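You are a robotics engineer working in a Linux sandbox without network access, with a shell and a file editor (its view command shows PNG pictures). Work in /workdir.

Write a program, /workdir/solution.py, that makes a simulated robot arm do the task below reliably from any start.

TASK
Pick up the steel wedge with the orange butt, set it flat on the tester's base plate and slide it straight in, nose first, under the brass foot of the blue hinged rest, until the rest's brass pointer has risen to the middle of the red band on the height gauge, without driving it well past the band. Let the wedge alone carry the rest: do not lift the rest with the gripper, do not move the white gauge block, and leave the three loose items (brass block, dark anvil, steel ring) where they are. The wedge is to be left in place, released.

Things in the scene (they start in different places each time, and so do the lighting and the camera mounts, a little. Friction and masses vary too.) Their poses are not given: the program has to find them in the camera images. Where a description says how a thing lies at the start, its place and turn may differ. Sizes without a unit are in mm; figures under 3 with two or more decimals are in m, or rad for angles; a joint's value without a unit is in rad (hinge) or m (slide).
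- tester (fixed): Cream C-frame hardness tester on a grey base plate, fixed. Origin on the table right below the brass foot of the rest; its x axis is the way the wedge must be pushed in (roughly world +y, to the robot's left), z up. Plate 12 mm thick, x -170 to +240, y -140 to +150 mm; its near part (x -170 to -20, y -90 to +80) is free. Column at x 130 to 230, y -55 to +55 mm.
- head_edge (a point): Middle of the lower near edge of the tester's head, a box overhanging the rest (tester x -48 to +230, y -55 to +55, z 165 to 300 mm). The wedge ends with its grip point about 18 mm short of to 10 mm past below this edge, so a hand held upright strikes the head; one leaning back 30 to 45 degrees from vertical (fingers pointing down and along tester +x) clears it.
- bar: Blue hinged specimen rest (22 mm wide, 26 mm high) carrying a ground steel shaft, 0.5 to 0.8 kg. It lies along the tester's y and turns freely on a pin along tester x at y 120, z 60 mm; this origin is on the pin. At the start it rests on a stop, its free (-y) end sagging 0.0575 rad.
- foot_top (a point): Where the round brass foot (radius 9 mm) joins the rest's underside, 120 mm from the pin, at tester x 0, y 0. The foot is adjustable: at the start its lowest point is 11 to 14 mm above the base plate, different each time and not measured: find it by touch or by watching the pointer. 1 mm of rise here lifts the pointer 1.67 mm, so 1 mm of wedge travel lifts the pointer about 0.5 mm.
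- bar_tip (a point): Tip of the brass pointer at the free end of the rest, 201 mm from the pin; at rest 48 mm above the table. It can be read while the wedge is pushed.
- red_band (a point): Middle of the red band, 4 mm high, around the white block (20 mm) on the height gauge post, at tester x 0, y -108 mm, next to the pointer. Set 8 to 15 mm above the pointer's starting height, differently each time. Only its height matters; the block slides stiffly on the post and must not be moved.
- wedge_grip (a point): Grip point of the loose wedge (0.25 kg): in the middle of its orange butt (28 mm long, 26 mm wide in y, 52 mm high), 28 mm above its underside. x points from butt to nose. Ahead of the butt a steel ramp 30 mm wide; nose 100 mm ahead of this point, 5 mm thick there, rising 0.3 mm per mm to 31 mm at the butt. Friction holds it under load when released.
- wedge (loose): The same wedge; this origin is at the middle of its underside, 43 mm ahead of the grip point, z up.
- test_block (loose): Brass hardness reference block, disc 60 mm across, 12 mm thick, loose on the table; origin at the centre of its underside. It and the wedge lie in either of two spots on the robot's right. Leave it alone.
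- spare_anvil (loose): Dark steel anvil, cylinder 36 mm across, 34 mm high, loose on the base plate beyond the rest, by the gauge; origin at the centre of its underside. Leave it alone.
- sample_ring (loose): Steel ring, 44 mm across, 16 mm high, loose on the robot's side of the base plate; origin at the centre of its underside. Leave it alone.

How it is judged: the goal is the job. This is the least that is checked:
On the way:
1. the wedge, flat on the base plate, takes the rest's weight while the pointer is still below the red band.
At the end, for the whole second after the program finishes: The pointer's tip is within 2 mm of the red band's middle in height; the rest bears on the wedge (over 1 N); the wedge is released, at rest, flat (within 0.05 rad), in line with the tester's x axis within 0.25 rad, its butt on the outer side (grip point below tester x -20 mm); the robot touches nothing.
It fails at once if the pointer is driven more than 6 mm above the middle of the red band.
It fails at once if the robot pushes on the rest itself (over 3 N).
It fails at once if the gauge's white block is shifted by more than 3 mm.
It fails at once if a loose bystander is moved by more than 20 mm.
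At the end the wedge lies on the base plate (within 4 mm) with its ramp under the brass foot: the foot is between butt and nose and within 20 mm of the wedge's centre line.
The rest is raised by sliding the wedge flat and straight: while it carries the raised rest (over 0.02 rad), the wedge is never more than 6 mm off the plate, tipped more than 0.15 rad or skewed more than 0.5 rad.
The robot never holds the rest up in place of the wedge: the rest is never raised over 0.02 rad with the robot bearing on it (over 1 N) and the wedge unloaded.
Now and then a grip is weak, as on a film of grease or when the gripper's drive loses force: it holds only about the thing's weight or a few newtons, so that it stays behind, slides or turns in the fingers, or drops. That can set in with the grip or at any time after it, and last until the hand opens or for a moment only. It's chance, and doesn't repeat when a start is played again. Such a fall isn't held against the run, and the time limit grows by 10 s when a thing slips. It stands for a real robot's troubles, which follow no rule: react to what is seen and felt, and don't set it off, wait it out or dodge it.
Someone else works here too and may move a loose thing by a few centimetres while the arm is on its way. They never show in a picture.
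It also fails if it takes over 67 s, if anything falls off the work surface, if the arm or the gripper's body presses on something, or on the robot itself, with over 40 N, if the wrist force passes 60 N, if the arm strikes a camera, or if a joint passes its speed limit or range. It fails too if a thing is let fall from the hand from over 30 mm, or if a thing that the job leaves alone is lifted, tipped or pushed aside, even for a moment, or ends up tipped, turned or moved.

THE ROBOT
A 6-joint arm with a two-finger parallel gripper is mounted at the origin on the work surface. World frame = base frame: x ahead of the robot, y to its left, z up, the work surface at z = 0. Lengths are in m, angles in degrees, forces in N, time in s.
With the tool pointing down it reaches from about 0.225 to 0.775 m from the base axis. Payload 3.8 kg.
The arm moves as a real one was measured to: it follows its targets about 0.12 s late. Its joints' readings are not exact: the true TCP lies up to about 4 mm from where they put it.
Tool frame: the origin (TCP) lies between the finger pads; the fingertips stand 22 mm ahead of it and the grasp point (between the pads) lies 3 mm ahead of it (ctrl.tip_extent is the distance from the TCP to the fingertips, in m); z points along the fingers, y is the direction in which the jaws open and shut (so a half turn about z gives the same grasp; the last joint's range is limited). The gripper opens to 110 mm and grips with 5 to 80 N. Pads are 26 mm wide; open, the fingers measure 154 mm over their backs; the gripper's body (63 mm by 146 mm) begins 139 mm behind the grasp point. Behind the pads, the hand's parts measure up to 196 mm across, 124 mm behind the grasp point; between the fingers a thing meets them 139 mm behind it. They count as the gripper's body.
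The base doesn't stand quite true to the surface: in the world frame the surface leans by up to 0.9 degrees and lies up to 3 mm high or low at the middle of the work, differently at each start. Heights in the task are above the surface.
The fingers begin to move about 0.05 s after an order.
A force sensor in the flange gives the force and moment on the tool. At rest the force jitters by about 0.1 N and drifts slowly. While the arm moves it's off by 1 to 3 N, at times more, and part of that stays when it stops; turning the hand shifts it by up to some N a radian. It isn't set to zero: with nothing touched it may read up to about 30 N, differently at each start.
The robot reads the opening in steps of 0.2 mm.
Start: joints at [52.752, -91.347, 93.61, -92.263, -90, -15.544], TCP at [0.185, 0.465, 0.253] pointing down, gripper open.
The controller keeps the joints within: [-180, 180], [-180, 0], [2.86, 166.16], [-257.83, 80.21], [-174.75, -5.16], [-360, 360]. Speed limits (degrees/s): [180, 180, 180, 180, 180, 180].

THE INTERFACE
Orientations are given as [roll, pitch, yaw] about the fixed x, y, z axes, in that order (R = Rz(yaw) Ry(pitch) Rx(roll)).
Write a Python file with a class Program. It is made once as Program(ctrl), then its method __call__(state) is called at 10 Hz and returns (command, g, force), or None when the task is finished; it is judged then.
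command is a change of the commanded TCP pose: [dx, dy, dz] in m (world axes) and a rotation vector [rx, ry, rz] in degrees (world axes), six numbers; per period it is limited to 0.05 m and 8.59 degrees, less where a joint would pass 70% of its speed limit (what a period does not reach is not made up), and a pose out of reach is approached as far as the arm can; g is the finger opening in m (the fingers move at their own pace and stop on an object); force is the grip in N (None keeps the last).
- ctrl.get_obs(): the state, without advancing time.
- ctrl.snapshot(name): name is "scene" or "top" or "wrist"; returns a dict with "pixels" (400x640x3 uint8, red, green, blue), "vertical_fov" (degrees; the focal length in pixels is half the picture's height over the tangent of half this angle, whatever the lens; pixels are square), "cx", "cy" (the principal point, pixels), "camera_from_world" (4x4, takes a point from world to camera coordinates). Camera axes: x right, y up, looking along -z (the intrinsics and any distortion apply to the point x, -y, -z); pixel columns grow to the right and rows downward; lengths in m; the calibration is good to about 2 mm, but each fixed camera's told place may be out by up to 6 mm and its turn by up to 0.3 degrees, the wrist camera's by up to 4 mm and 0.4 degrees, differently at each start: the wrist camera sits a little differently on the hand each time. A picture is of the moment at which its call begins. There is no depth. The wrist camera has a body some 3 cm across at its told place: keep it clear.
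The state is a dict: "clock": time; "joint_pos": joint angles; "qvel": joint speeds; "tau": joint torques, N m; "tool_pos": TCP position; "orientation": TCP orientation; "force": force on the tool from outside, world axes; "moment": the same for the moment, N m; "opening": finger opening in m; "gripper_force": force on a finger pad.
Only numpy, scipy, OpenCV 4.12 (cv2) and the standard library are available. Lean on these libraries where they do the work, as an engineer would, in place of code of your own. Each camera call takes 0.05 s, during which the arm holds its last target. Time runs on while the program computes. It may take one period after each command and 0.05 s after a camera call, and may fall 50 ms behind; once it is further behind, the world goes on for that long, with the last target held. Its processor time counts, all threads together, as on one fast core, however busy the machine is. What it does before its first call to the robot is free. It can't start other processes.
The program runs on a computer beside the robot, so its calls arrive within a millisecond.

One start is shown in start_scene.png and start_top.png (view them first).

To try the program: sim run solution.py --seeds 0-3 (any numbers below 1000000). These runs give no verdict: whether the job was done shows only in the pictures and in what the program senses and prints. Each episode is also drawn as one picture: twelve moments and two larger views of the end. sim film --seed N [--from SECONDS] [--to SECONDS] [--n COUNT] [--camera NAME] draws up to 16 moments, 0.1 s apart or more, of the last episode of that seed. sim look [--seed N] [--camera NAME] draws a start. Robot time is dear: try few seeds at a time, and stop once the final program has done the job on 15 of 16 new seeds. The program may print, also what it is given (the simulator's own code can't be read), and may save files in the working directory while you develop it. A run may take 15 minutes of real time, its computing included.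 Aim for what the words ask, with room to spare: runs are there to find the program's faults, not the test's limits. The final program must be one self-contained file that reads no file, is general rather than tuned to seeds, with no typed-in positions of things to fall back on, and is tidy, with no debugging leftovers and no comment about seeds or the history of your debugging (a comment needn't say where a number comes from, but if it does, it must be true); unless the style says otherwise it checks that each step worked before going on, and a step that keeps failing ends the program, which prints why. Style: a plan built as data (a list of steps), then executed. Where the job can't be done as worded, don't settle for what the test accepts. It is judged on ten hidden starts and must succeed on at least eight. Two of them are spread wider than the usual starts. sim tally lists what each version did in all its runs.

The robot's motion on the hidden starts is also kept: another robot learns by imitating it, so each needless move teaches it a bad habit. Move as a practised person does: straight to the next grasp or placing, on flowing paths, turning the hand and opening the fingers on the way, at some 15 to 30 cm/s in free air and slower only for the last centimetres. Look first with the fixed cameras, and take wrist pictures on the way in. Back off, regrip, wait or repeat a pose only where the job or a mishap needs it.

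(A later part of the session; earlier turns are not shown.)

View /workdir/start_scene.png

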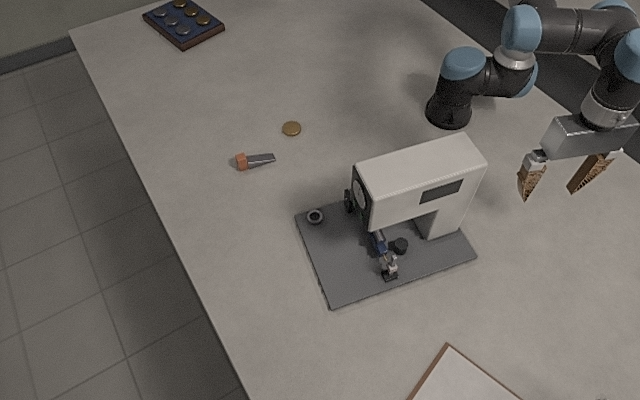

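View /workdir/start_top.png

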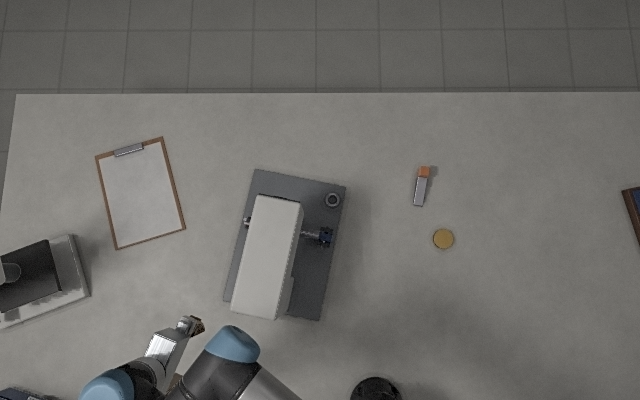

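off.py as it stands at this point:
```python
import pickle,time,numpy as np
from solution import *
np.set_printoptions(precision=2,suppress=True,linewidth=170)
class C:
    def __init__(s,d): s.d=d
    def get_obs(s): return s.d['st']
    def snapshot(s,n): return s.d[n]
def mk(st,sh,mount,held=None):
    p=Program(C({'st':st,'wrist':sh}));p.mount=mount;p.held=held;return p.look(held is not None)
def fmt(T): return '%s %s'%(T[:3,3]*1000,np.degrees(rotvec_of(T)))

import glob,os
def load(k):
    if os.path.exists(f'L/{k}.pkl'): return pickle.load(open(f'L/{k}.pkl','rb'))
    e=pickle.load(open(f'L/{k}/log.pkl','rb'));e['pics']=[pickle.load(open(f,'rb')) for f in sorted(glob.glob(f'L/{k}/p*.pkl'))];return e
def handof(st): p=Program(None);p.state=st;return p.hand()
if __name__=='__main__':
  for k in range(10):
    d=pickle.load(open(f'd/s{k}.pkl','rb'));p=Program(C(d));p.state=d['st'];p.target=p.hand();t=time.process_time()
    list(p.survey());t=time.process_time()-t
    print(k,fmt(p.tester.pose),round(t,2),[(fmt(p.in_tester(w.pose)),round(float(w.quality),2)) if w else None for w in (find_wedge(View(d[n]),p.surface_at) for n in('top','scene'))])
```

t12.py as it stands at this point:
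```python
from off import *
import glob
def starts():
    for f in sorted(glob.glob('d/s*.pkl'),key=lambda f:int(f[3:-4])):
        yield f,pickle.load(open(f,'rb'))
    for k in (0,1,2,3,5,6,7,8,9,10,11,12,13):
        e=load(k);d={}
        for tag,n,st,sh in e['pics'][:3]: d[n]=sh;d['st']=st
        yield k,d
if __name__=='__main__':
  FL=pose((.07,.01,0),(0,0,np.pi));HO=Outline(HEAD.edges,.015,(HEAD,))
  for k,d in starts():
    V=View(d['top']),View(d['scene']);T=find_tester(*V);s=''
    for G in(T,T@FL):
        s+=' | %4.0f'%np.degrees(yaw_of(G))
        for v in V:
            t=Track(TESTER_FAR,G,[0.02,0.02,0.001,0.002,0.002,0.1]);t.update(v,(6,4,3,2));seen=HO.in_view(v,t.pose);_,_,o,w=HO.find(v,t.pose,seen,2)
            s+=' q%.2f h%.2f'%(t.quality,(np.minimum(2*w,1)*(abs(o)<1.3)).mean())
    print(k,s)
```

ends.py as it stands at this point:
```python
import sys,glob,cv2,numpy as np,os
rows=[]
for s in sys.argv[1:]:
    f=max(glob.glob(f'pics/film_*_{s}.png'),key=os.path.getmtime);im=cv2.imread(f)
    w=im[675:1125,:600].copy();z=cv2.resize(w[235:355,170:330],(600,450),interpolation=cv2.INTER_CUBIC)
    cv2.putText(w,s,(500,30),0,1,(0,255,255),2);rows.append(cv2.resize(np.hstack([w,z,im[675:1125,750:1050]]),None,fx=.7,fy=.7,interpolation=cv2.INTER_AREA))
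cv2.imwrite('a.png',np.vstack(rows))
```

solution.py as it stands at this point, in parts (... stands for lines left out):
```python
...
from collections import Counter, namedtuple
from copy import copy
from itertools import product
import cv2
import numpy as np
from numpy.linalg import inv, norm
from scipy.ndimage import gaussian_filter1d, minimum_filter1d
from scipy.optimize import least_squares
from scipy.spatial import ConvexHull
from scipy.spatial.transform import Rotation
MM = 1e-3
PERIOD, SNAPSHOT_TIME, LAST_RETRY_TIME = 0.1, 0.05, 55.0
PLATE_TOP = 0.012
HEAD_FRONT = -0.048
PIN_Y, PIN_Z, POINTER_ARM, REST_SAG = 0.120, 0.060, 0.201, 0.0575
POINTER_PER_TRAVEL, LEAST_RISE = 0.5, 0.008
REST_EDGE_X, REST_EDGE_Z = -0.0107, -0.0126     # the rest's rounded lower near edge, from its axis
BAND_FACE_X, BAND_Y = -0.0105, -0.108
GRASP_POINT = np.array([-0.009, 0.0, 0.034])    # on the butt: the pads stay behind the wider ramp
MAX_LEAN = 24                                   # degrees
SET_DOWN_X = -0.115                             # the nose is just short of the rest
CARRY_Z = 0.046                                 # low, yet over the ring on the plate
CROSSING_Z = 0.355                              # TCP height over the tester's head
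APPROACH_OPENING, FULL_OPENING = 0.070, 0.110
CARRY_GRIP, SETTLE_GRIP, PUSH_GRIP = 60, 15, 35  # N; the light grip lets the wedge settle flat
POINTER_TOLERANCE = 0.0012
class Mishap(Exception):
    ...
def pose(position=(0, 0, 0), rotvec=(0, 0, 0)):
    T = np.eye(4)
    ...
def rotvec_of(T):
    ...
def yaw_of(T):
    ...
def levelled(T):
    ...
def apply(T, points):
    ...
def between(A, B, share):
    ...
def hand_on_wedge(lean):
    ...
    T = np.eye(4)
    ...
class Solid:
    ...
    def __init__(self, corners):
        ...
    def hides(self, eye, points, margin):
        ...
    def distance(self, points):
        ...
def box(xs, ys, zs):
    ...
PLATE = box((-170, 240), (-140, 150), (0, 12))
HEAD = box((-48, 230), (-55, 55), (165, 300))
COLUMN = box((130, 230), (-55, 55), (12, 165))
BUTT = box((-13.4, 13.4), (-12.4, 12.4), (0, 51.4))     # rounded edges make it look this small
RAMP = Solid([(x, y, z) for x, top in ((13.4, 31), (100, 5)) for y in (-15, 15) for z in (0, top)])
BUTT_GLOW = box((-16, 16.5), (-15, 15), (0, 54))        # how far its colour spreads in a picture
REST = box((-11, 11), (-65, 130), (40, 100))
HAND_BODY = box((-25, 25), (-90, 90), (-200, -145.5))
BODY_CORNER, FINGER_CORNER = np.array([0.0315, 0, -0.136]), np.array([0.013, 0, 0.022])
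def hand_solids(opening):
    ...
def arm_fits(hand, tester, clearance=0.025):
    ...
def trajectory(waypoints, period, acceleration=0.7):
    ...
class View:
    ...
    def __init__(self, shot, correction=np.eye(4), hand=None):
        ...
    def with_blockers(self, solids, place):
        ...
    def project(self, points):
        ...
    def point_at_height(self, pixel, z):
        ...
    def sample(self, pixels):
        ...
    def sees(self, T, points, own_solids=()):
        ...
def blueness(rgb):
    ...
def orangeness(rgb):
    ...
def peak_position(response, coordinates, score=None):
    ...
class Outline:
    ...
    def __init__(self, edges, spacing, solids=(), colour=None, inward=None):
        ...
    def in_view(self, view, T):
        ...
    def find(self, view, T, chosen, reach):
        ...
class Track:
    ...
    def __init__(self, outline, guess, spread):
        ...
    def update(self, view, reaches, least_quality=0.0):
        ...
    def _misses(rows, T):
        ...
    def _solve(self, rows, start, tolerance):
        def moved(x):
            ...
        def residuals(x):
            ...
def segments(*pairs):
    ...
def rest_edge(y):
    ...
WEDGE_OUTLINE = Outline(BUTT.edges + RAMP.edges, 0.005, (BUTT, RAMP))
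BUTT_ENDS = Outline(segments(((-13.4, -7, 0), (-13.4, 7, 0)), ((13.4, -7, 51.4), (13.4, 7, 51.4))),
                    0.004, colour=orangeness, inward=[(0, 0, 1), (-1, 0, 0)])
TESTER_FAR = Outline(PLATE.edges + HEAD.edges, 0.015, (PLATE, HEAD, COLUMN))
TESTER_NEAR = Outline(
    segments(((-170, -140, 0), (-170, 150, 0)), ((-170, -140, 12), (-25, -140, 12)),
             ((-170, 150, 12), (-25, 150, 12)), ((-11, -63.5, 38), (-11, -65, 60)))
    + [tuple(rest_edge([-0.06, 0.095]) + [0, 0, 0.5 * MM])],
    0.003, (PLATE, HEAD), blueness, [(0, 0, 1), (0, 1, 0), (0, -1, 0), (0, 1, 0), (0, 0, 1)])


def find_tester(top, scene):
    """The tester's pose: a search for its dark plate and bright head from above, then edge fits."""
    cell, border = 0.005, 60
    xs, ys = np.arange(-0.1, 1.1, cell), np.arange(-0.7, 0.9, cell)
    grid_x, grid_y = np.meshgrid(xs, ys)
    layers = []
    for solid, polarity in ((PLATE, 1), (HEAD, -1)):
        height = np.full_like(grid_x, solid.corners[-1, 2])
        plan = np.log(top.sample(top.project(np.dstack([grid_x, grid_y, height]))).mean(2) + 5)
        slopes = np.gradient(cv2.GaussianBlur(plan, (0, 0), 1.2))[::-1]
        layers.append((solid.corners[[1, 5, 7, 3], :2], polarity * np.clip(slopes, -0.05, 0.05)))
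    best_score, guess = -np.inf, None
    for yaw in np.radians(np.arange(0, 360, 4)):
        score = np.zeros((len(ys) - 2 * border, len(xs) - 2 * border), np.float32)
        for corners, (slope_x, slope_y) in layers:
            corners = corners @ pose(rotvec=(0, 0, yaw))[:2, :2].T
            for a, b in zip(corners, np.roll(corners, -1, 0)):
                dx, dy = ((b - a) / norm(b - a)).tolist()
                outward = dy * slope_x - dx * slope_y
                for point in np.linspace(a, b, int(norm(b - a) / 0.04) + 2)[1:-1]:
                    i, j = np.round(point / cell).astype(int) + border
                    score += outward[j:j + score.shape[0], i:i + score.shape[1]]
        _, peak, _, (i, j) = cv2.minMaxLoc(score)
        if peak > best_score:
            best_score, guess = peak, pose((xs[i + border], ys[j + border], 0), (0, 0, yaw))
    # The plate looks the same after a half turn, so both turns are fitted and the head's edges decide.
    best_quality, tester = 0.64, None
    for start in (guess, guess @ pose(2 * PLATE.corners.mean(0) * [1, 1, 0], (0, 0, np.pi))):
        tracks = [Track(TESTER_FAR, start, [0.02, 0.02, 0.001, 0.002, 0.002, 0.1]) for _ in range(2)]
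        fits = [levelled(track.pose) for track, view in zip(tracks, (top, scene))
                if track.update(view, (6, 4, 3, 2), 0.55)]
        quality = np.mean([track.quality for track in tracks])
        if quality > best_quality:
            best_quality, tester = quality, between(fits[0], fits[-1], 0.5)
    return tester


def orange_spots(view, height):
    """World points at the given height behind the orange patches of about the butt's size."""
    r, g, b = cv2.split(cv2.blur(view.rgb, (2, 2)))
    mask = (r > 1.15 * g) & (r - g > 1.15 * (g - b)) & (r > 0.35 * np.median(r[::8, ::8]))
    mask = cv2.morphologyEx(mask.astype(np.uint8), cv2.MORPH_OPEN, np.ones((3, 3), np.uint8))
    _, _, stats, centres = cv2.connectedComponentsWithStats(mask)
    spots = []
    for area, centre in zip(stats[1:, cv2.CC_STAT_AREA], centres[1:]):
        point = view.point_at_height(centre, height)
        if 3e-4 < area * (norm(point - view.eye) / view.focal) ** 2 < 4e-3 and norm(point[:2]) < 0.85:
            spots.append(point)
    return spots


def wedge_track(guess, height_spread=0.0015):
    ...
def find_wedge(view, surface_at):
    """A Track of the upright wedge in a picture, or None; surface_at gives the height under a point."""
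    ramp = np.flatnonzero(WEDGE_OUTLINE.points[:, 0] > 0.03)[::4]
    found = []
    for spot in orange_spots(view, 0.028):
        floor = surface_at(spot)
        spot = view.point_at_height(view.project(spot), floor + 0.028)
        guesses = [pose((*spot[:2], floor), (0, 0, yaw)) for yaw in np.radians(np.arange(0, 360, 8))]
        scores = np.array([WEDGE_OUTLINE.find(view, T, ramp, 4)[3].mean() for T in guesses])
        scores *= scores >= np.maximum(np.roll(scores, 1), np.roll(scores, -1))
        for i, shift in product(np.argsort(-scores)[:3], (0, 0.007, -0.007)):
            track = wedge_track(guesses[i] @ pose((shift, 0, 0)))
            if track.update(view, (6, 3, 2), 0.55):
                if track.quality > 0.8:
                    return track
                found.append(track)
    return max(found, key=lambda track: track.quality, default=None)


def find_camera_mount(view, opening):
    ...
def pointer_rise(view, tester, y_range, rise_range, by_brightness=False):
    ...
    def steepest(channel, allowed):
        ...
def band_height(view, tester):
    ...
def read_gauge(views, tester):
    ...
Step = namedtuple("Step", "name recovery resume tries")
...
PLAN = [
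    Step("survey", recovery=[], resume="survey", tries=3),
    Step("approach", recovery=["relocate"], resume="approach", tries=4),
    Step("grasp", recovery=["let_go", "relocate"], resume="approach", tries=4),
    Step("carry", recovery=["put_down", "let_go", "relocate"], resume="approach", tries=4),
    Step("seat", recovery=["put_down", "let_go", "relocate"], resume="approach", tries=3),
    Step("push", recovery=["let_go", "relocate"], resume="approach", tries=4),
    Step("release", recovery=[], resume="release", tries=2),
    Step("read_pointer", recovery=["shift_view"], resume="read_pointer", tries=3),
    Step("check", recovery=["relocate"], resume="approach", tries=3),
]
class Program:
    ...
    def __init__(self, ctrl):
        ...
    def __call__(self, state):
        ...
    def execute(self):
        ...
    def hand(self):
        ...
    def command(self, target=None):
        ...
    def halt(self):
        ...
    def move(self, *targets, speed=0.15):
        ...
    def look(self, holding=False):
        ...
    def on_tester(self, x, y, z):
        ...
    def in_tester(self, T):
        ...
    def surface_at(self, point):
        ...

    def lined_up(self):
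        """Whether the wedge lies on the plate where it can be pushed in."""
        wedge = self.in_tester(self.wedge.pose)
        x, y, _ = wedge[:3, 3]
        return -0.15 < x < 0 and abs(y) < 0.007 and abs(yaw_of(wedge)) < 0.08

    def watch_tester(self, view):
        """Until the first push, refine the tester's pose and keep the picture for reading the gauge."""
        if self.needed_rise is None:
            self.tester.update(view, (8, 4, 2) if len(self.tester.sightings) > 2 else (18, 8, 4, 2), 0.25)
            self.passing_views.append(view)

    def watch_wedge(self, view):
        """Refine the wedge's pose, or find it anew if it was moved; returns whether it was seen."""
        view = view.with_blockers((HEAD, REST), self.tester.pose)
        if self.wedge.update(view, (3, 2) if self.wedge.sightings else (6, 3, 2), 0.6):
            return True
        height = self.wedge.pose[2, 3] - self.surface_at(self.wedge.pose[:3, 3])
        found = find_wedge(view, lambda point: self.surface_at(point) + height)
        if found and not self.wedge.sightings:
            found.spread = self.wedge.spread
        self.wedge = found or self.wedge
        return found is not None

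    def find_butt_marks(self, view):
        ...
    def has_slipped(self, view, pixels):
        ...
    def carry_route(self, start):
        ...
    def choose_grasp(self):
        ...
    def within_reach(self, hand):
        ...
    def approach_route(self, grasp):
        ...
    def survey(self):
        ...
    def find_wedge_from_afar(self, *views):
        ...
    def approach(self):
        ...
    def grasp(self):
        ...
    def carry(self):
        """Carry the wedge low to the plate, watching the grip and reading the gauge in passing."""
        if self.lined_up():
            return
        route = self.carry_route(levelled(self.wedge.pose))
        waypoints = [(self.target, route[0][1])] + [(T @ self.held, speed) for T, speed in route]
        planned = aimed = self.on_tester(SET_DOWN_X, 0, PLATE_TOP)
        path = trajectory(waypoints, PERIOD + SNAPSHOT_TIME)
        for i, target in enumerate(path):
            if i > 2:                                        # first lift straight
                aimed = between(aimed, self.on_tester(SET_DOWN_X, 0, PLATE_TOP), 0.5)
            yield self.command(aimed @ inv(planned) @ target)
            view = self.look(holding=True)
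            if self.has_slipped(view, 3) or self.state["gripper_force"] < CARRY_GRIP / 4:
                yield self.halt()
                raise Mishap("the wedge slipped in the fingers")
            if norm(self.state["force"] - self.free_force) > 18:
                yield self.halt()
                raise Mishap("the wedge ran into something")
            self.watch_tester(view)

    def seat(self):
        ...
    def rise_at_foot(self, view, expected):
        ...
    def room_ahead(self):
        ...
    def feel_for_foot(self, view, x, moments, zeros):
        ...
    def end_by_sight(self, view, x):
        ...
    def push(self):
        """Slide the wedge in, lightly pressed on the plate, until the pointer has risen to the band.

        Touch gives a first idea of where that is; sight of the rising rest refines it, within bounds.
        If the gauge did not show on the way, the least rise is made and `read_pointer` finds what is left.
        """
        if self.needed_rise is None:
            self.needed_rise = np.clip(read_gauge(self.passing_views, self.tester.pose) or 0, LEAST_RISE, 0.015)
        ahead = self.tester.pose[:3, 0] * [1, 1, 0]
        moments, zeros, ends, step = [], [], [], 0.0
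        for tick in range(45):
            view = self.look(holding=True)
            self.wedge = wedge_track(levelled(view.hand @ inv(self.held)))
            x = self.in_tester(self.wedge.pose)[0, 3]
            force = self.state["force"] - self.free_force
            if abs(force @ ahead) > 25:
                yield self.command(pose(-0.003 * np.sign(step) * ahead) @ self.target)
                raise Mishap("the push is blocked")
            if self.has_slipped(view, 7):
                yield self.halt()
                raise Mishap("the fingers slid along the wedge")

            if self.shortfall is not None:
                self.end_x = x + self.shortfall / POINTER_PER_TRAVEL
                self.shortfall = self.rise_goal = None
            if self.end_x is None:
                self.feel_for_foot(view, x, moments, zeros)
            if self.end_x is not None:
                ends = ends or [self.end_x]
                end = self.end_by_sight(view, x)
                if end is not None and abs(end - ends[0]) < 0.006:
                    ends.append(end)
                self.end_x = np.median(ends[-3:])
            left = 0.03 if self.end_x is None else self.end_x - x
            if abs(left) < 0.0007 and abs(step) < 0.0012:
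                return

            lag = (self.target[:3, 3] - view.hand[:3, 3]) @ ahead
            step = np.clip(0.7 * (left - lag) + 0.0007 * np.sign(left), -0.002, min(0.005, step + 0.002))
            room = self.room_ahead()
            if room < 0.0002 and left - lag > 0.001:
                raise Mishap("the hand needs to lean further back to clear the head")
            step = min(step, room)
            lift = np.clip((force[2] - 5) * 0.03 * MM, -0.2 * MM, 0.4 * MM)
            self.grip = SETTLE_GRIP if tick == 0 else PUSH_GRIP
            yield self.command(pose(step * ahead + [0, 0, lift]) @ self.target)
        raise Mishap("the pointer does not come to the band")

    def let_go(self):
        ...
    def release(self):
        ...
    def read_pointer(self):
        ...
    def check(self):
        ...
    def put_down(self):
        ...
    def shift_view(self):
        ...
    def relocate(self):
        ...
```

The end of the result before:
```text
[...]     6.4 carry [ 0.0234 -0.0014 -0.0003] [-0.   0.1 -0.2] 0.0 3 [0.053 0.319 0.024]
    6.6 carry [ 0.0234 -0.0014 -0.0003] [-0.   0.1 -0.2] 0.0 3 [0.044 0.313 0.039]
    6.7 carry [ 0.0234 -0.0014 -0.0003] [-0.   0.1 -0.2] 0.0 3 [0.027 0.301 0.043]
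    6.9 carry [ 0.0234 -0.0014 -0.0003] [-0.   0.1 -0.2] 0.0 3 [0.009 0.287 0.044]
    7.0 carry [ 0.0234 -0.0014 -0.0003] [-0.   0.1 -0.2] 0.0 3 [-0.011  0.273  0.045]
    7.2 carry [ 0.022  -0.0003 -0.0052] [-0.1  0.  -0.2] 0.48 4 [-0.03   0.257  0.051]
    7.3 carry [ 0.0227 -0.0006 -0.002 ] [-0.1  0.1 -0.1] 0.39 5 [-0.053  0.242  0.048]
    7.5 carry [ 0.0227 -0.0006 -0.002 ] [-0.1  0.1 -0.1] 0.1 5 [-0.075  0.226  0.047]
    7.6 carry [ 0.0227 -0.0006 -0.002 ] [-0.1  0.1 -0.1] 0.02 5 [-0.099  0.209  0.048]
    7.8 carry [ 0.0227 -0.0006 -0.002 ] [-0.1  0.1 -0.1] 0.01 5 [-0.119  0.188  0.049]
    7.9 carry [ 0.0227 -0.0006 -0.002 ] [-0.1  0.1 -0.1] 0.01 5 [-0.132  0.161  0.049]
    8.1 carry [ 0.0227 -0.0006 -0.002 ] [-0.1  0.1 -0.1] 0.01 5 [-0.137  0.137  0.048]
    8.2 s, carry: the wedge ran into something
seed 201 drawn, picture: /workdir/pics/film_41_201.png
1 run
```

```bash
cd /workdir && cat > t14.py <<'EOF'
from off import *
import sys
e=load(sys.argv[1]);P=e['pics'];T0=find_tester(View(P[0][3]),View(P[1][3]))
tr=Track(TESTER_NEAR,T0,[0.008,0.008,0.004,0.008,0.008,0.01]);o=[]
for tag,n,st,sh in P[3:]:
    v=mk(st,sh,e['mount'],e['held'] if tag=='carry' else None);seen=TESTER_NEAR.in_view(v,T0)
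    if seen.sum()<12 or tag not in('approach','carry'): continue
    ok=tr.update(v,(8,4,2) if len(tr.sightings)>2 else (18,8,4,2),.25)
    im=sh['pixels'][...,::-1].copy();im=cv2.convertScaleAbs(im,alpha=1.5)
    for T,c in((T0,(0,255,0)),(tr.pose,(0,0,255))):
        for q in v.project(apply(T,TESTER_NEAR.points[seen])): cv2.circle(im,tuple(q.astype(int).tolist()),1,c,-1)
    cv2.putText(im,'%.1f %s q%.2f n%d %s'%(st['clock'],ok,tr.quality,seen.sum(),((inv(T0)@tr.pose)[:3,3]*1e3).round()),(5,25),0,.7,(0,255,255),2);o.append(im)
print(len(o));o=(o[:4]+o[-8::2])[:8]
cv2.imwrite('a.png',np.vstack([np.hstack(o[i:i+2]) for i in range(0,len(o)-1,2)]))
EOF
python3 t14.py 14
```

View /workdir/a.png

```text
13
```

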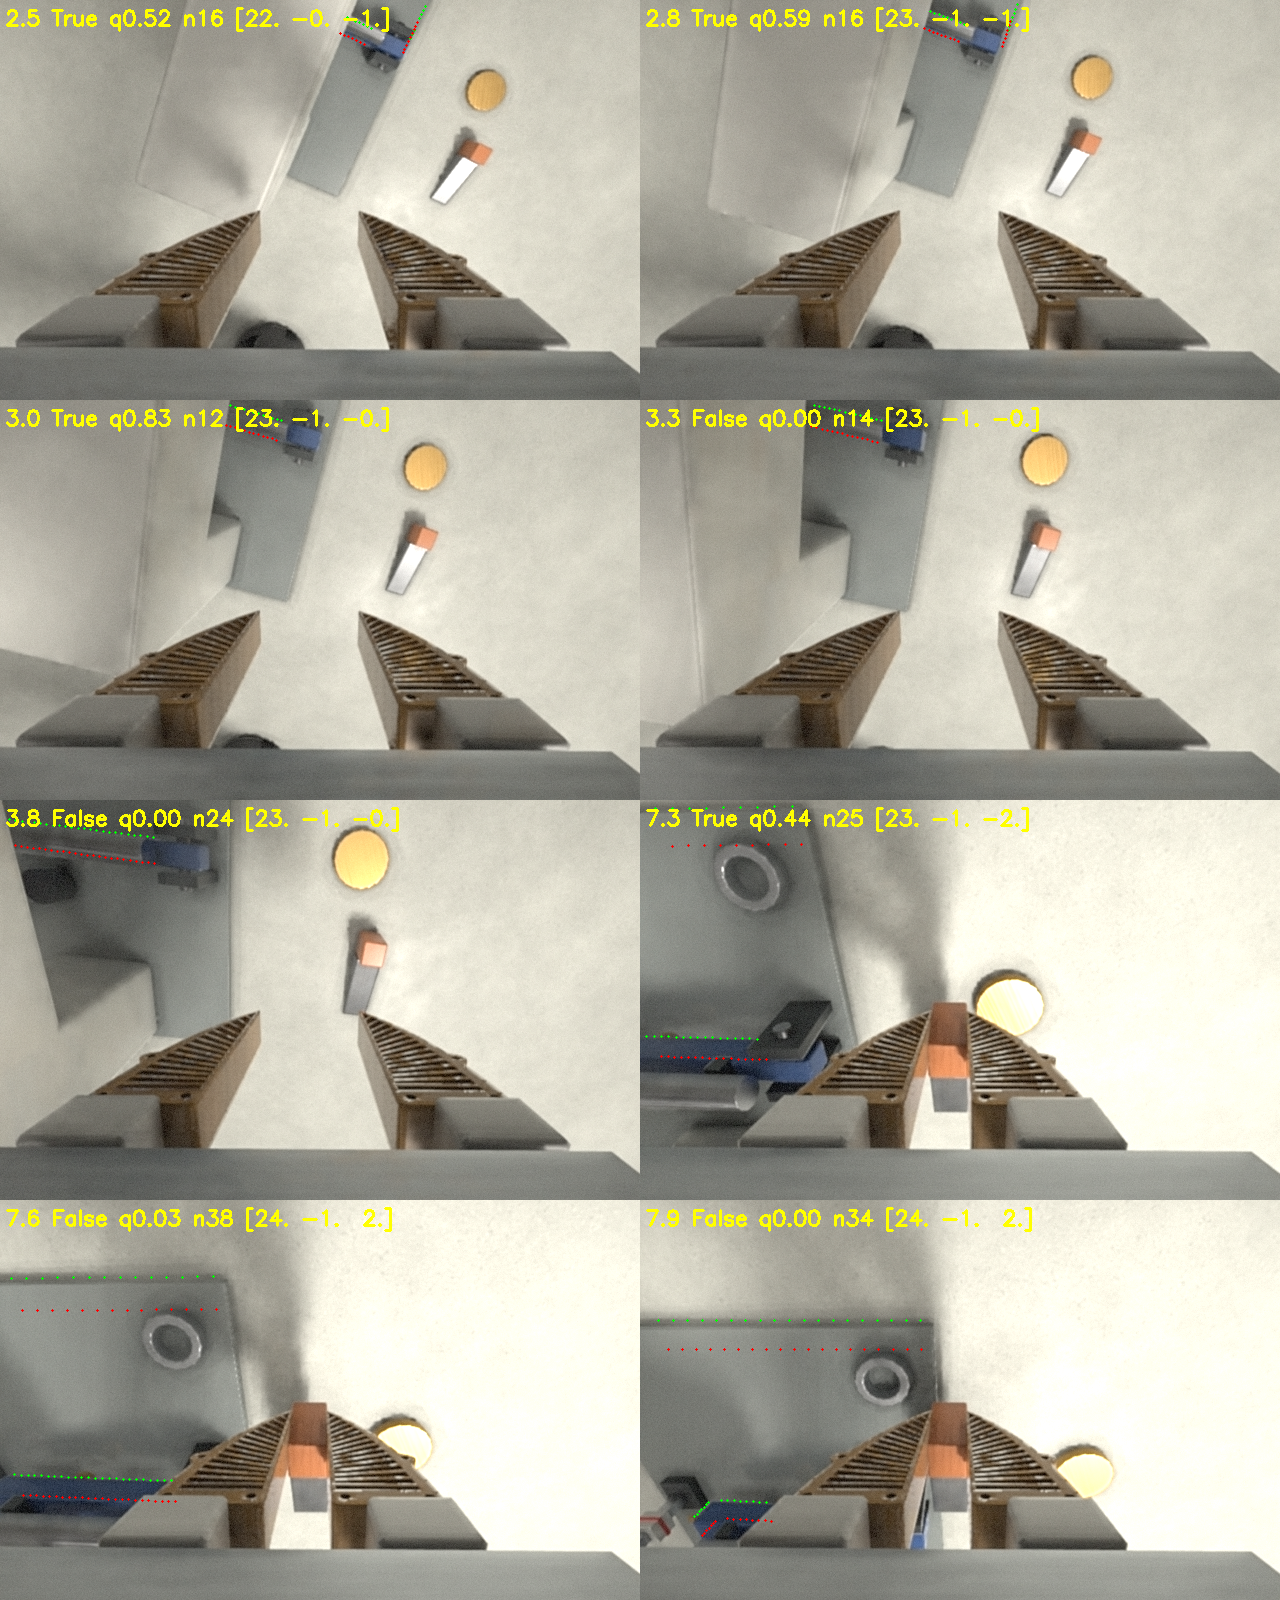

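```bash
cd /workdir && cat > t15.py <<'EOF'
from t12 import *
import solution,sys
rng=np.random.default_rng(0)
def noisy(sh,g,sig):
    s=dict(sh);s['pixels']=np.clip(sh['pixels']*g+rng.normal(0,sig,sh['pixels'].shape),0,255).astype('u1');return View(s)
for k,d in list(starts())[:11]:
    T0=None;s=''
    for i in range(8):
        T=find_tester(noisy(d['top'],1-.05*i,i*.7),noisy(d['scene'],1-.05*i,i*.7))
        if i==0:T0=T
        s+=' None' if T is None else ' %4.1f'%(norm((T-T0)[:3,3])*1e3)
    print(k,s)
EOF
python3 t15.py; cat > t16.py <<'EOF'
from off import *
for k in (1,2,3,5,6,7,8,9,10,11,12,13,14):
    e=load(k);P=e['pics'];T0=find_tester(View(P[0][3]),View(P[1][3]));s=''
    for tag,n,st,sh in P[3:]:
        if tag=='push':break
        if n!='wrist' or tag not in('approach','carry'):continue
        v=mk(st,sh,e['mount'],e['held'] if tag=='carry' else None);seen=TESTER_NEAR.in_view(v,T0)
        if seen.sum()<12: continue
        tr=Track(TESTER_NEAR,T0,[0.008,0.008,0.004,0.008,0.008,0.01]);tr.update(v,(18,8,4,2));ey=apply(inv(T0),v.eye)
        s+=' %s%.0f/%d/%.1f/%.0f'%(tag[0],ey[0]*100,seen.sum(),tr.quality,norm(tr.pose[:3,3]-e['tester'][:3,3])*1e3 if k!=14 else norm(tr.pose[:3,3]-T0[:3,3])*1e3)
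    print(k,((inv(T0)@e['tester'])[:3,3]*1e3).round(),s)
EOF
python3 t16.py
```

```text
d/s0.pkl   0.0  0.0  0.0  0.1  0.3  0.2  0.6  0.2
d/s1.pkl   0.0  0.0  0.0  0.0  0.1  0.1  0.1  0.2
d/s2.pkl   0.0  0.0  0.0  0.1  0.0  0.2  0.3  0.4
d/s3.pkl   0.0  0.1  0.1  0.1  0.1  0.1  0.4  0.5
d/s4.pkl   0.0  0.0  0.0  0.0  0.1  0.1 71.1 70.9
d/s5.pkl   0.0  0.0  0.1  0.0  0.1  0.1  0.1  0.0
d/s6.pkl   0.0  0.0  0.1  0.0  0.1  0.1  0.3  0.2
d/s7.pkl   0.0  0.0  0.0  0.0  0.1  0.1  0.1  0.1
d/s8.pkl   0.0  0.0  0.0  0.1  0.5  1.3  1.6  2.1
d/s9.pkl   0.0  0.1  0.1  0.1  0.2  0.2  0.4  0.5
d/s10.pkl   0.0  0.0  0.0  0.1  0.3  2.8 179.7 107.4
1 [ 7. -5.  6.]  a-7/38/0.9/9 a-12/46/1.0/6 a-17/95/1.0/4 a-21/102/0.9/3 a-25/102/0.9/2 a-28/101/0.9/2 a-31/97/0.9/2 a-33/67/0.8/2 a-36/51/0.8/1 a-36/31/0.7/3 a-36/22/0.6/4 a-35/18/0.7/3 a-35/15/0.7/3 c-34/22/0.7/3 c-34/24/0.7/3 c-34/27/0.7/3 c-34/32/0.7/3 c-33/35/0.7/3 c-32/41/0.8/2 c-31/40/0.7/1 c-30/46/0.6/1 c-29/63/0.6/1 c-29/71/0.6/2 c-29/76/0.6/1 c-28/74/0.6/2 c-28/74/0.6/2 c-27/73/0.7/3 c-27/73/0.7/3 c-27/78/0.6/2
2 [ 9. -2.  6.]  a2/28/0.3/9 a-2/12/0.0/11 a-6/15/0.4/7 a-9/21/0.7/6 a-12/22/0.8/8 a-14/24/0.9/6 a-17/18/0.9/5 a-19/21/0.7/2 a-22/15/0.7/3 c-23/13/0.7/2 c-24/19/0.7/1 c-25/27/0.8/2 c-26/35/0.7/1 c-27/43/0.7/1 c-28/41/0.6/1 c-28/44/0.5/1 c-28/59/0.4/3 c-28/72/0.4/4 c-28/70/0.4/3 c-28/74/0.4/3 c-28/73/0.4/3 c-27/73/0.4/3 c-27/74/0.4/3 c-26/78/0.4/3
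3 [ 2. -3.  5.]  a-6/36/1.0/6 a-10/14/1.0/6 a-14/22/1.0/6 a-18/24/1.0/5 a-22/17/1.0/5 a-25/13/0.9/4 c-33/15/0.8/4 c-32/24/0.8/3 c-32/32/0.8/3 c-31/36/0.8/3 c-30/37/0.8/3 c-30/40/0.7/2 c-30/53/0.7/1 c-29/62/0.6/1 c-29/73/0.7/2 c-29/78/0.7/2 c-28/75/0.7/2 c-28/74/0.7/2 c-27/76/0.7/2 c-27/79/0.7/1
5 [ 3. -5. -3.]  a5/21/0.7/19 a1/13/0.4/10 a-2/16/0.1/6 a-6/19/0.9/8 a-9/24/0.8/7 a-12/21/0.9/7 a-14/16/0.9/7 a-17/12/0.8/8 a-19/12/0.8/7 c-21/16/0.8/6 c-23/22/0.8/6 c-24/30/0.9/6 c-26/36/0.9/6 c-27/42/0.9/1 c-28/37/0.9/1 c-29/42/0.9/1 c-29/56/0.9/2 c-29/63/0.8/2 c-29/74/0.8/1 c-29/78/0.8/1 c-28/79/0.7/1 c-28/79/0.7/1 c-27/78/0.7/2 c-27/79/0.7/2
6 [9. 0. 1.]  a-7/36/0.5/7 a-12/41/1.0/5 a-17/84/1.0/4 a-21/84/1.0/3 a-24/84/1.0/3 a-27/48/1.0/3 a-30/42/0.9/2 a-33/36/0.8/1 a-34/28/0.8/2 a-34/21/0.7/3 a-34/15/0.7/3 a-33/12/0.6/3 c-32/14/0.5/3 c-32/20/0.7/3 c-32/27/0.8/3 c-31/34/0.8/3 c-30/41/0.7/2 c-30/39/0.7/3 c-29/45/0.6/1 c-29/67/0.5/1 c-29/72/0.7/1 c-29/79/0.7/1 c-28/75/0.6/2 c-27/74/0.6/2 c-27/75/0.5/2 c-27/78/0.7/1
7 [ 9. -7.  1.]  a-3/15/0.1/8 a-5/18/0.8/9 a-7/23/0.9/8 a-10/24/0.9/7 a-12/16/0.8/8 c-22/12/0.7/7 c-23/18/0.7/7 c-24/25/0.8/7 c-25/31/0.8/7 c-26/38/0.8/2 c-27/39/0.8/2 c-28/35/0.8/2 c-29/40/0.6/1 c-29/58/0.6/2 c-29/66/0.6/2 c-29/76/0.6/1 c-28/79/0.5/1 c-28/75/0.6/2 c-27/74/0.5/1 c-27/78/0.5/1 c-26/78/0.5/1
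8 [ 8.  1. -1.]  a15/12/1.0/15 c-14/12/0.9/4 c-17/27/0.9/5 c-20/36/0.9/4 c-23/40/0.8/3 c-24/36/0.7/2 c-25/47/0.6/1 c-26/57/0.5/2 c-25/67/0.6/2 c-25/74/0.6/1 c-25/78/0.6/1 c-24/79/0.7/1 c-23/79/0.7/1 c-23/79/0.7/1
9 [5. 1. 1.]  a-4/34/0.1/5 a-8/13/1.0/4 a-12/15/1.0/3 a-15/31/0.9/4 a-19/22/1.0/2 a-22/15/1.0/3 c-29/16/0.8/3 c-29/23/0.8/2 c-29/31/0.8/3 c-29/35/0.7/2 c-29/35/0.7/2 c-29/37/0.6/3 c-29/16/0.7/3 c-29/23/0.7/3 c-29/31/0.8/2 c-29/35/0.8/2 c-29/36/0.7/1 c-29/37/0.6/3 c-29/51/0.5/2 c-29/63/0.4/2 c-29/73/0.5/1 c-28/78/0.4/2 c-28/80/0.4/2 c-27/78/0.4/2 c-27/79/0.4/2 c-26/79/0.4/2
10 [ 3. -5. -2.]  a5/21/0.7/19 a1/13/0.5/10 a-2/16/0.1/6 a-6/19/0.9/8 a-9/24/0.8/6 a-12/21/1.0/7 a-14/16/0.9/7 a-17/12/0.8/8 a-19/12/0.7/7 c-21/16/0.8/6 c-23/22/0.8/6 c-24/30/0.9/6 c-26/36/0.9/6 a-26/39/0.9/1 a-26/39/0.9/1 a-28/38/0.9/1 a-29/36/0.9/2 a-28/26/0.8/7 a-28/21/0.7/6 a-27/17/0.6/6 c-27/25/0.8/6 c-27/26/0.8/6 c-27/32/0.9/6 c-27/40/0.9/1 c-28/41/0.9/1 c-29/39/0.9/1 c-30/54/0.9/2 c-30/62/0.8/2 c-29/72/0.8/1 c-29/78/0.8/1 c-29/79/0.6/3 c-28/79/0.7/1 c-27/78/0.7/1 c-27/79/0.7/2
11 [ 9.  1. -1.]  a16/12/0.8/15 c-14/12/0.9/3 c-16/27/0.9/5 c-20/36/0.9/4 c-22/40/0.8/3 c-24/36/0.7/2 c-25/48/0.6/1 c-25/57/0.5/2 c-25/67/0.6/2 c-25/73/0.6/1 c-24/78/0.6/1 c-24/79/0.7/1 c-23/79/0.7/1 c-23/79/0.7/1
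12 [6. 2. 3.]  a-7/36/0.5/6 a-12/40/0.9/6 a-17/82/1.0/5 a-21/83/1.0/3 a-24/84/1.0/2 a-27/47/1.0/1 a-30/42/0.9/3 a-33/36/0.8/3 a-34/28/0.8/3 a-34/21/0.7/3 a-34/15/0.7/3 a-33/12/0.7/3 c-32/14/0.6/3 c-32/20/0.7/3 c-32/27/0.7/3 c-31/35/0.8/3 c-30/41/0.7/2 c-30/39/0.7/2 c-29/45/0.6/3 c-29/67/0.5/4 c-29/72/0.7/5 a-27/93/0.6/4
13 [6. 4. 3.]  a-4/43/0.1/7 a-8/32/0.6/5 a-11/40/0.6/4 a-14/54/0.6/4 a-17/77/0.6/3 a-20/62/0.6/2 a-22/52/0.6/2 a-25/27/0.5/4 a-27/17/0.2/4 a-28/13/0.3/5 c-27/18/0.2/5 c-27/28/0.6/4 c-27/34/0.6/2 c-27/34/0.6/1 c-28/35/0.6/1 c-28/37/0.5/1 c-28/44/0.5/2 c-28/62/0.3/5 c-28/68/0.3/4 c-27/75/0.4/4 c-27/79/0.4/4 c-26/75/0.3/5 a-26/89/0.4/4 a-26/89/0.4/4 a-26/88/0.4/4 c-26/79/0.3/4 c-26/79/0.3/5 c-26/79/0.3/5
14 [23. -1. -2.]  a11/16/0.5/22 a8/16/0.7/23 a6/12/0.0/0 a3/14/0.0/0 a0/19/0.0/0 a-2/24/0.1/2 a-4/16/0.7/1 c-16/25/0.6/1 c-19/31/0.7/2 c-21/38/0.7/4 c-23/39/0.6/4 c-24/34/0.5/4 c-25/50/0.4/6
```

```bash
cd /workdir && cp solution.py v4.py && python3 - <<'EOF'
s=open('solution.py').read()
old=s[s.index("def find_tester(top, scene):"):s.index("def orange_spots")]
new='''def tester_guesses(views):
    """Rough poses, best first, from a search of the plan for the dark plate and the bright head."""
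    cell, border = 0.005, 60
    xs, ys = np.arange(-0.1, 1.1, cell), np.arange(-0.7, 0.9, cell)
    grid_x, grid_y = np.meshgrid(xs, ys)
    layers = []
    for solid, polarity in ((PLATE, 1), (HEAD, -1)):
        grid = np.dstack([grid_x, grid_y, np.full_like(grid_x, solid.corners[-1, 2])])
        plans = [np.log(view.sample(view.project(grid)).mean(2) + 5) for view in views]
        slopes = [np.gradient(cv2.GaussianBlur(plan, (0, 0), 1.4))[::-1] for plan in plans]
        layers.append((solid.corners[[1, 5, 7, 3], :2], polarity * np.clip(slopes, -0.04, 0.04).sum(0)))
    peaks, guesses = [], []
    for yaw in np.radians(np.arange(0, 360, 4)):
        score = np.zeros((len(ys) - 2 * border, len(xs) - 2 * border), np.float32)
        for corners, (slope_x, slope_y) in layers:
            corners = corners @ pose(rotvec=(0, 0, yaw))[:2, :2].T
            for a, b in zip(corners, np.roll(corners, -1, 0)):
                dx, dy = ((b - a) / norm(b - a)).tolist()
                outward = dy * slope_x - dx * slope_y
                for point in np.linspace(a, b, int(norm(b - a) / 0.04) + 2)[1:-1]:
                    i, j = np.round(point / cell).astype(int) + border
                    score += outward[j:j + score.shape[0], i:i + score.shape[1]]
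        _, peak, _, (i, j) = cv2.minMaxLoc(score)
        peaks.append(peak)
        guesses.append(pose((xs[i + border], ys[j + border], 0), (0, 0, yaw)))
    return [guesses[i] for i in best_turns(peaks)]


def find_tester(*views):
    """The tester's pose or None. Its plate fits a half turn as well, so the head must match too."""
    best_quality, tester = 0.65, None
    for guess in tester_guesses(views):
        tracks = [Track(TESTER_FAR, guess, [0.02, 0.02, 0.001, 0.002, 0.002, 0.1]) for _ in views]
        fits = [levelled(track.pose) for track, view in zip(tracks, views)
                if track.update(view, (6, 4, 3, 2), 0.55)]
        quality = np.mean([track.quality for track in tracks])
        if quality > best_quality:
            best_quality, tester = quality, between(fits[0], fits[-1], 0.5)
    return tester


'''
s=s.replace(old,'''def best_turns(scores):
    """Indices of the three highest peaks among scores that go once round the circle."""
    scores = np.array(scores)
    peaks = scores >= np.maximum(np.roll(scores, 1), np.roll(scores, -1))
    return np.argsort(-scores * peaks)[:3]


'''+new)
s=s.replace('''        scores = np.array([WEDGE_OUTLINE.find(view, T, ramp, 4)[3].mean() for T in guesses])
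        scores *= scores >= np.maximum(np.roll(scores, 1), np.roll(scores, -1))
        for i, shift in product(np.argsort(-scores)[:3], (0, 0.007, -0.007)):
''','''        scores = [WEDGE_OUTLINE.find(view, T, ramp, 4)[3].mean() for T in guesses]
        for i, shift in product(best_turns(scores), (0, 0.007, -0.007)):
''')
old=s[s.index("    def watch_tester(self, view):"):s.index("    def watch_wedge")]
s=s.replace(old,'''    def watch_tester(self, view):
        """Until the first push, refine the tester's pose and keep the picture for reading the gauge."""
        overhead = apply(inv(self.tester.pose), view.eye)[0] > -0.1    # the shaft hides the rest's edge
        if overhead or self.needed_rise is not None:
            return
        self.passing_views.append(view)
        wide = (18, 8, 4, 2)
        if not self.tester.update(view, wide if len(self.tester.sightings) < 3 else wide[1:], 0.25):
            afresh = Track(TESTER_NEAR, self.tester.guess, self.tester.spread)
            if afresh.update(view, wide, 0.5):
                self.tester = afresh

''')
# collision: back along the way before putting down
s=s.replace('''        for i, target in enumerate(path):
            if i > 2:                                        # first lift straight
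''','''        passed = [self.target]
        for i, target in enumerate(path):
            if i > 2:                                        # first lift straight
''').replace('''            view = self.look(holding=True)
            if self.has_slipped(view, 3) or self.state["gripper_force"] < CARRY_GRIP / 4:
                yield self.halt()
                raise Mishap("the wedge slipped in the fingers")
            if norm(self.state["force"] - self.free_force) > 18:
                yield self.halt()
                raise Mishap("the wedge ran into something")
''','''            view = self.look(holding=True)
            if norm(self.state["force"] - self.free_force) > 15:
                yield self.command(view.hand)
                yield from self.move(passed[-2:][0])
                raise Mishap("the wedge ran into something")
            if self.has_slipped(view, 3) or self.state["gripper_force"] < CARRY_GRIP / 4:
                yield self.halt()
                raise Mishap("the wedge slipped in the fingers")
            passed.append(view.hand)
''')
open('solution.py','w').write(s)
EOF
python3 t15.py; cat > t17.py <<'EOF'
from t12 import *
import solution
bt=solution.best_turns
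def spy(sc):
    r=bt(sc);print([(int(i*4),round(sc[i],2)) for i in r],end=' ');return r
solution.best_turns=spy
for k,d in list(starts())[:11]:
    t=time.process_time();T=find_tester(View(d['top']),View(d['scene']));print(k,fmt(T),round(time.process_time()-t,2))
solution.best_turns=bt
for k in (1,2,3,5,6,7,8,9,10,11,12,13,14):
    e=load(k);P=e['pics'];p=Program(None);T0=find_tester(View(P[0][3]),View(P[1][3]));p.tester=Track(TESTER_NEAR,T0,[0.008,0.008,0.004,0.008,0.008,0.01]);n0=0
    for tag,n,st,sh in P[3:]:
        if tag=='push':break
        if n=='wrist' and tag in('approach','carry'):
            a=p.tester;p.watch_tester(mk(st,sh,e['mount'],e['held'] if tag=='carry' else None));n0+=a is not p.tester
    F=[l[1]['force'] for l in e['log'] if l[0]=='carry'];g=read_gauge(p.passing_views,p.tester.pose)
    print(k,fmt(inv(T0)@p.tester.pose),fmt(inv(e['tester'])@p.tester.pose),n0,g and round(g*1e3,1),round(max(norm(f-F[0]+[0,0,2.5]) for f in F),1))
EOF
python3 t17.py
```

```text
d/s0.pkl   0.0  0.0  0.1  0.0  0.1  0.2 182.6  1.2
d/s1.pkl   0.0  0.0  0.0  0.0  0.1  0.1  0.1 72.7
d/s2.pkl   0.0  0.0  0.0  0.1  0.0  0.2  0.3  0.4
d/s3.pkl   0.0  0.1  0.0  0.0  0.1  0.1  0.5  0.4
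d/s4.pkl   0.0  0.0  0.0  0.2  0.1  0.2  0.3  0.6
d/s5.pkl   0.0  0.0  0.0  0.0  0.1  0.1  0.2  0.2
d/s6.pkl   0.0  0.0  0.1  0.0  0.1  0.1  0.3  0.2
d/s7.pkl   0.0  0.0  0.0  0.0  0.1  0.5  1.5  2.0
d/s8.pkl   0.0  0.0  0.0  0.1  0.1 71.8 71.1 72.0
d/s9.pkl   0.0  0.2  0.3  0.2  0.4  0.2  0.3 122.5
d/s10.pkl   0.0  0.0  0.0  0.1  0.1  0.1  0.2  0.9
[(160, 3.37), (340, 2.9), (248, 1.32)] d/s0.pkl [557.86 124.54   0.  ] [  0.     0.   160.95] 0.5
[(172, 3.2), (352, 3.0), (260, 1.41)] d/s1.pkl [574.77 222.68  -0.17] [  0.     0.   174.21] 0.51
[(168, 3.29), (348, 2.72), (244, 1.29)] d/s2.pkl [582.47 262.5   -0.09] [  0.     0.   166.52] 0.49
[(180, 3.09), (0, 2.7), (248, 1.35)] d/s3.pkl [489.69 249.43  -0.07] [  -0.     -0.   -179.28] 0.46
[(180, 3.41), (0, 2.5), (272, 1.52)] d/s4.pkl [630.47 215.14  -0.22] [  -0.     -0.   -179.71] 0.45
[(160, 3.56), (340, 2.99), (252, 1.53)] d/s5.pkl [567.68 169.86  -0.06] [  0.     0.   161.32] 0.47
[(168, 3.72), (348, 2.97), (252, 1.39)] d/s6.pkl [616.42 162.56  -0.06] [  0.     0.   167.09] 0.32
[(184, 3.22), (4, 2.75), (96, 1.43)] d/s7.pkl [485.67 145.83  -0.02] [  -0.     -0.   -177.29] 0.35
[(164, 2.59), (340, 2.17), (96, 1.48)] d/s8.pkl [527.49 337.05  -0.23] [  0.     0.   161.71] 0.29
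[(168, 3.03), (348, 2.53), (324, 1.35)] d/s9.pkl [565.66 293.67  -0.03] [  0.     0.   170.06] 0.27
[(176, 2.55), (352, 2.49), (264, 1.2)] d/s10.pkl [521.39 334.7   -0.17] [  0.     0.   173.43] 0.26
1 [ 7.11 -5.06  4.97] [-0.31 -0.48  0.06] [ 0.33 -0.31 -0.77] [-0.    0.24  0.01] 0 9.0 5.6
2 [ 9.6  -2.71  5.51] [ 0.26 -0.81  0.04] [ 0.61 -0.45 -0.63] [-0.04  0.06 -0.08] 1 8.7 3.9
3 [ 2.68 -3.63  4.33] [-0.4   0.02  0.17] [ 1.06 -0.78 -0.56] [ 0.09 -0.16  0.03] 1 8.8 5.0
5 [ 4.44 -5.07 -2.85] [0.45 0.1  0.22] [ 0.08 -0.09 -0.03] [ 0.02 -0.03  0.03] 0 8.9 3.8
6 [8.96 0.21 1.37] [ 0.09 -0.63  0.04] [ 0.24 -0.28 -0.1 ] [ 0.08  0.01 -0.02] 0 14.5 2.9
7 [ 9.83 -6.82  0.8 ] [ 0.48 -0.24  0.11] [ 0.22 -0.08 -0.05] [0.05 0.02 0.03] 0 8.9 4.1
8 [ 8.55  1.29 -1.25] [ 0.43 -0.2   0.32] [ 0.05 -0.03 -0.  ] [-0.01 -0.01 -0.02] 0 13.5 5.0
9 [4.79 1.28 1.31] [ 0.17 -0.92 -0.01] [ 0.02 -0.02 -0.03] [0. 0. 0.] 0 8.1 4.2
10 [ 4.45 -5.24 -2.33] [0.6  0.04 0.22] [ 0.12 -0.09 -0.02] [ 0.04 -0.01  0.02] 0 9.5 4.2
11 [ 8.85  1.27 -0.85] [ 0.41 -0.17  0.35] [ 0.01  0.01 -0.  ] [-0.02 -0.01 -0.01] 0 13.5 5.2
12 [8.57 0.74 1.95] [ 0.03 -0.59  0.17] [ 2.2  -1.49 -1.25] [-0.23 -0.51 -0.19] 0 14.3 3.6
13 [8.45 2.05 1.93] [ 0.08 -0.59  0.16] [ 2.49 -1.86 -1.15] [-0.12 -0.64 -0.01] 0 13.7 4.6
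14 [ 1.69  0.67 -0.07] [-0.19 -0.02  0.22] [-21.04   1.22   1.95] [-0.12 -0.08  0.31] 0 8.1 21.9
```

```bash
cd /workdir && python3 - <<'EOF'
s=open('solution.py').read()
s=s.replace("    best_quality, tester = 0.65, None\n","    to_beat, tester = 0.65, None\n").replace("""        if quality > best_quality:
            best_quality, tester = quality, between(fits[0], fits[-1], 0.5)
""","""        if quality > to_beat:                    # a lesser guess has to fit clearly better
            to_beat, tester = quality + 0.1, between(fits[0], fits[-1], 0.5)
""")
open('solution.py','w').write(s)
EOF
python3 t15.py; sim run solution.py --seeds 201 | grep -v drawn; sim run solution.py --seeds 300-303 | grep -v drawn; python3 ends.py 201 300 301 302 303
```

View /workdir/a.png

```text
d/s0.pkl   0.0  0.0  0.1  0.0  0.1  0.2  0.8  1.2
d/s1.pkl   0.0  0.0  0.0  0.0  0.1  0.1  0.1  0.2
d/s2.pkl   0.0  0.0  0.0  0.1  0.0  0.2  0.3  0.4
d/s3.pkl   0.0  0.1  0.0  0.0  0.1  0.1  0.5  0.4
d/s4.pkl   0.0  0.0  0.0  0.2  0.1  0.2  0.3  0.6
d/s5.pkl   0.0  0.0  0.0  0.0  0.1  0.1  0.2  0.2
d/s6.pkl   0.0  0.0  0.1  0.0  0.1  0.1  0.3  0.2
d/s7.pkl   0.0  0.0  0.0  0.0  0.1  0.5  1.5  2.0
d/s8.pkl   0.0  0.0  0.0  0.1  0.1  0.1  0.1  0.1
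d/s9.pkl   0.0  0.2  0.3  0.2  0.4  0.2  0.3  0.3
d/s10.pkl   0.0  0.0  0.0  0.1  0.1  0.1  0.2  0.9
seed 201: ran (14.65 s, 0.25 s of it while the program computed)
  peaks (forces smoothed over 0.04 s; joint_speed as a share of its limit): {'wrist_N': 8.74, 'joint_speed': 0.33}
  printed:
    Done: the pointer is +0.7 mm from the middle of the band.
1 run
seed 300: ran (14.78 s, 0.23 s of it while the program computed)
  peaks (forces smoothed over 0.04 s; joint_speed as a share of its limit): {'wrist_N': 13.35, 'joint_speed': 0.2}; upsets: ['wedge was moved 15 mm at 3.9 s']
  printed:
    Done: the pointer is +0.5 mm from the middle of the band.
seed 301: ran (14.45 s, 0.25 s of it while the program computed)
  peaks (forces smoothed over 0.04 s; joint_speed as a share of its limit): {'wrist_N': 15.57, 'joint_speed': 0.19}; upsets: ['wedge was moved 23 mm at 3.8 s']
  printed:
    Done: the pointer is -0.6 mm from the middle of the band.
seed 302: ran (17.52 s, 0.53 s of it while the program computed)
  peaks (forces smoothed over 0.04 s; joint_speed as a share of its limit): {'wrist_N': 17.19, 'joint_speed': 0.22}; upsets: ['wedge was moved 35 mm at 3.9 s']
  printed:
    6.9 s, carry: the wedge slipped in the fingers
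    Done: the pointer is +0.5 mm from the middle of the band.
seed 303: ran (16.25 s, 0.25 s of it while the program computed)
  peaks (forces smoothed over 0.04 s; joint_speed as a share of its limit): {'wrist_N': 22.55, 'joint_speed': 0.2}
  printed:
    6.7 s, carry: the wedge slipped in the fingers
    Done: the pointer is -0.2 mm from the middle of the band.
4 run
```

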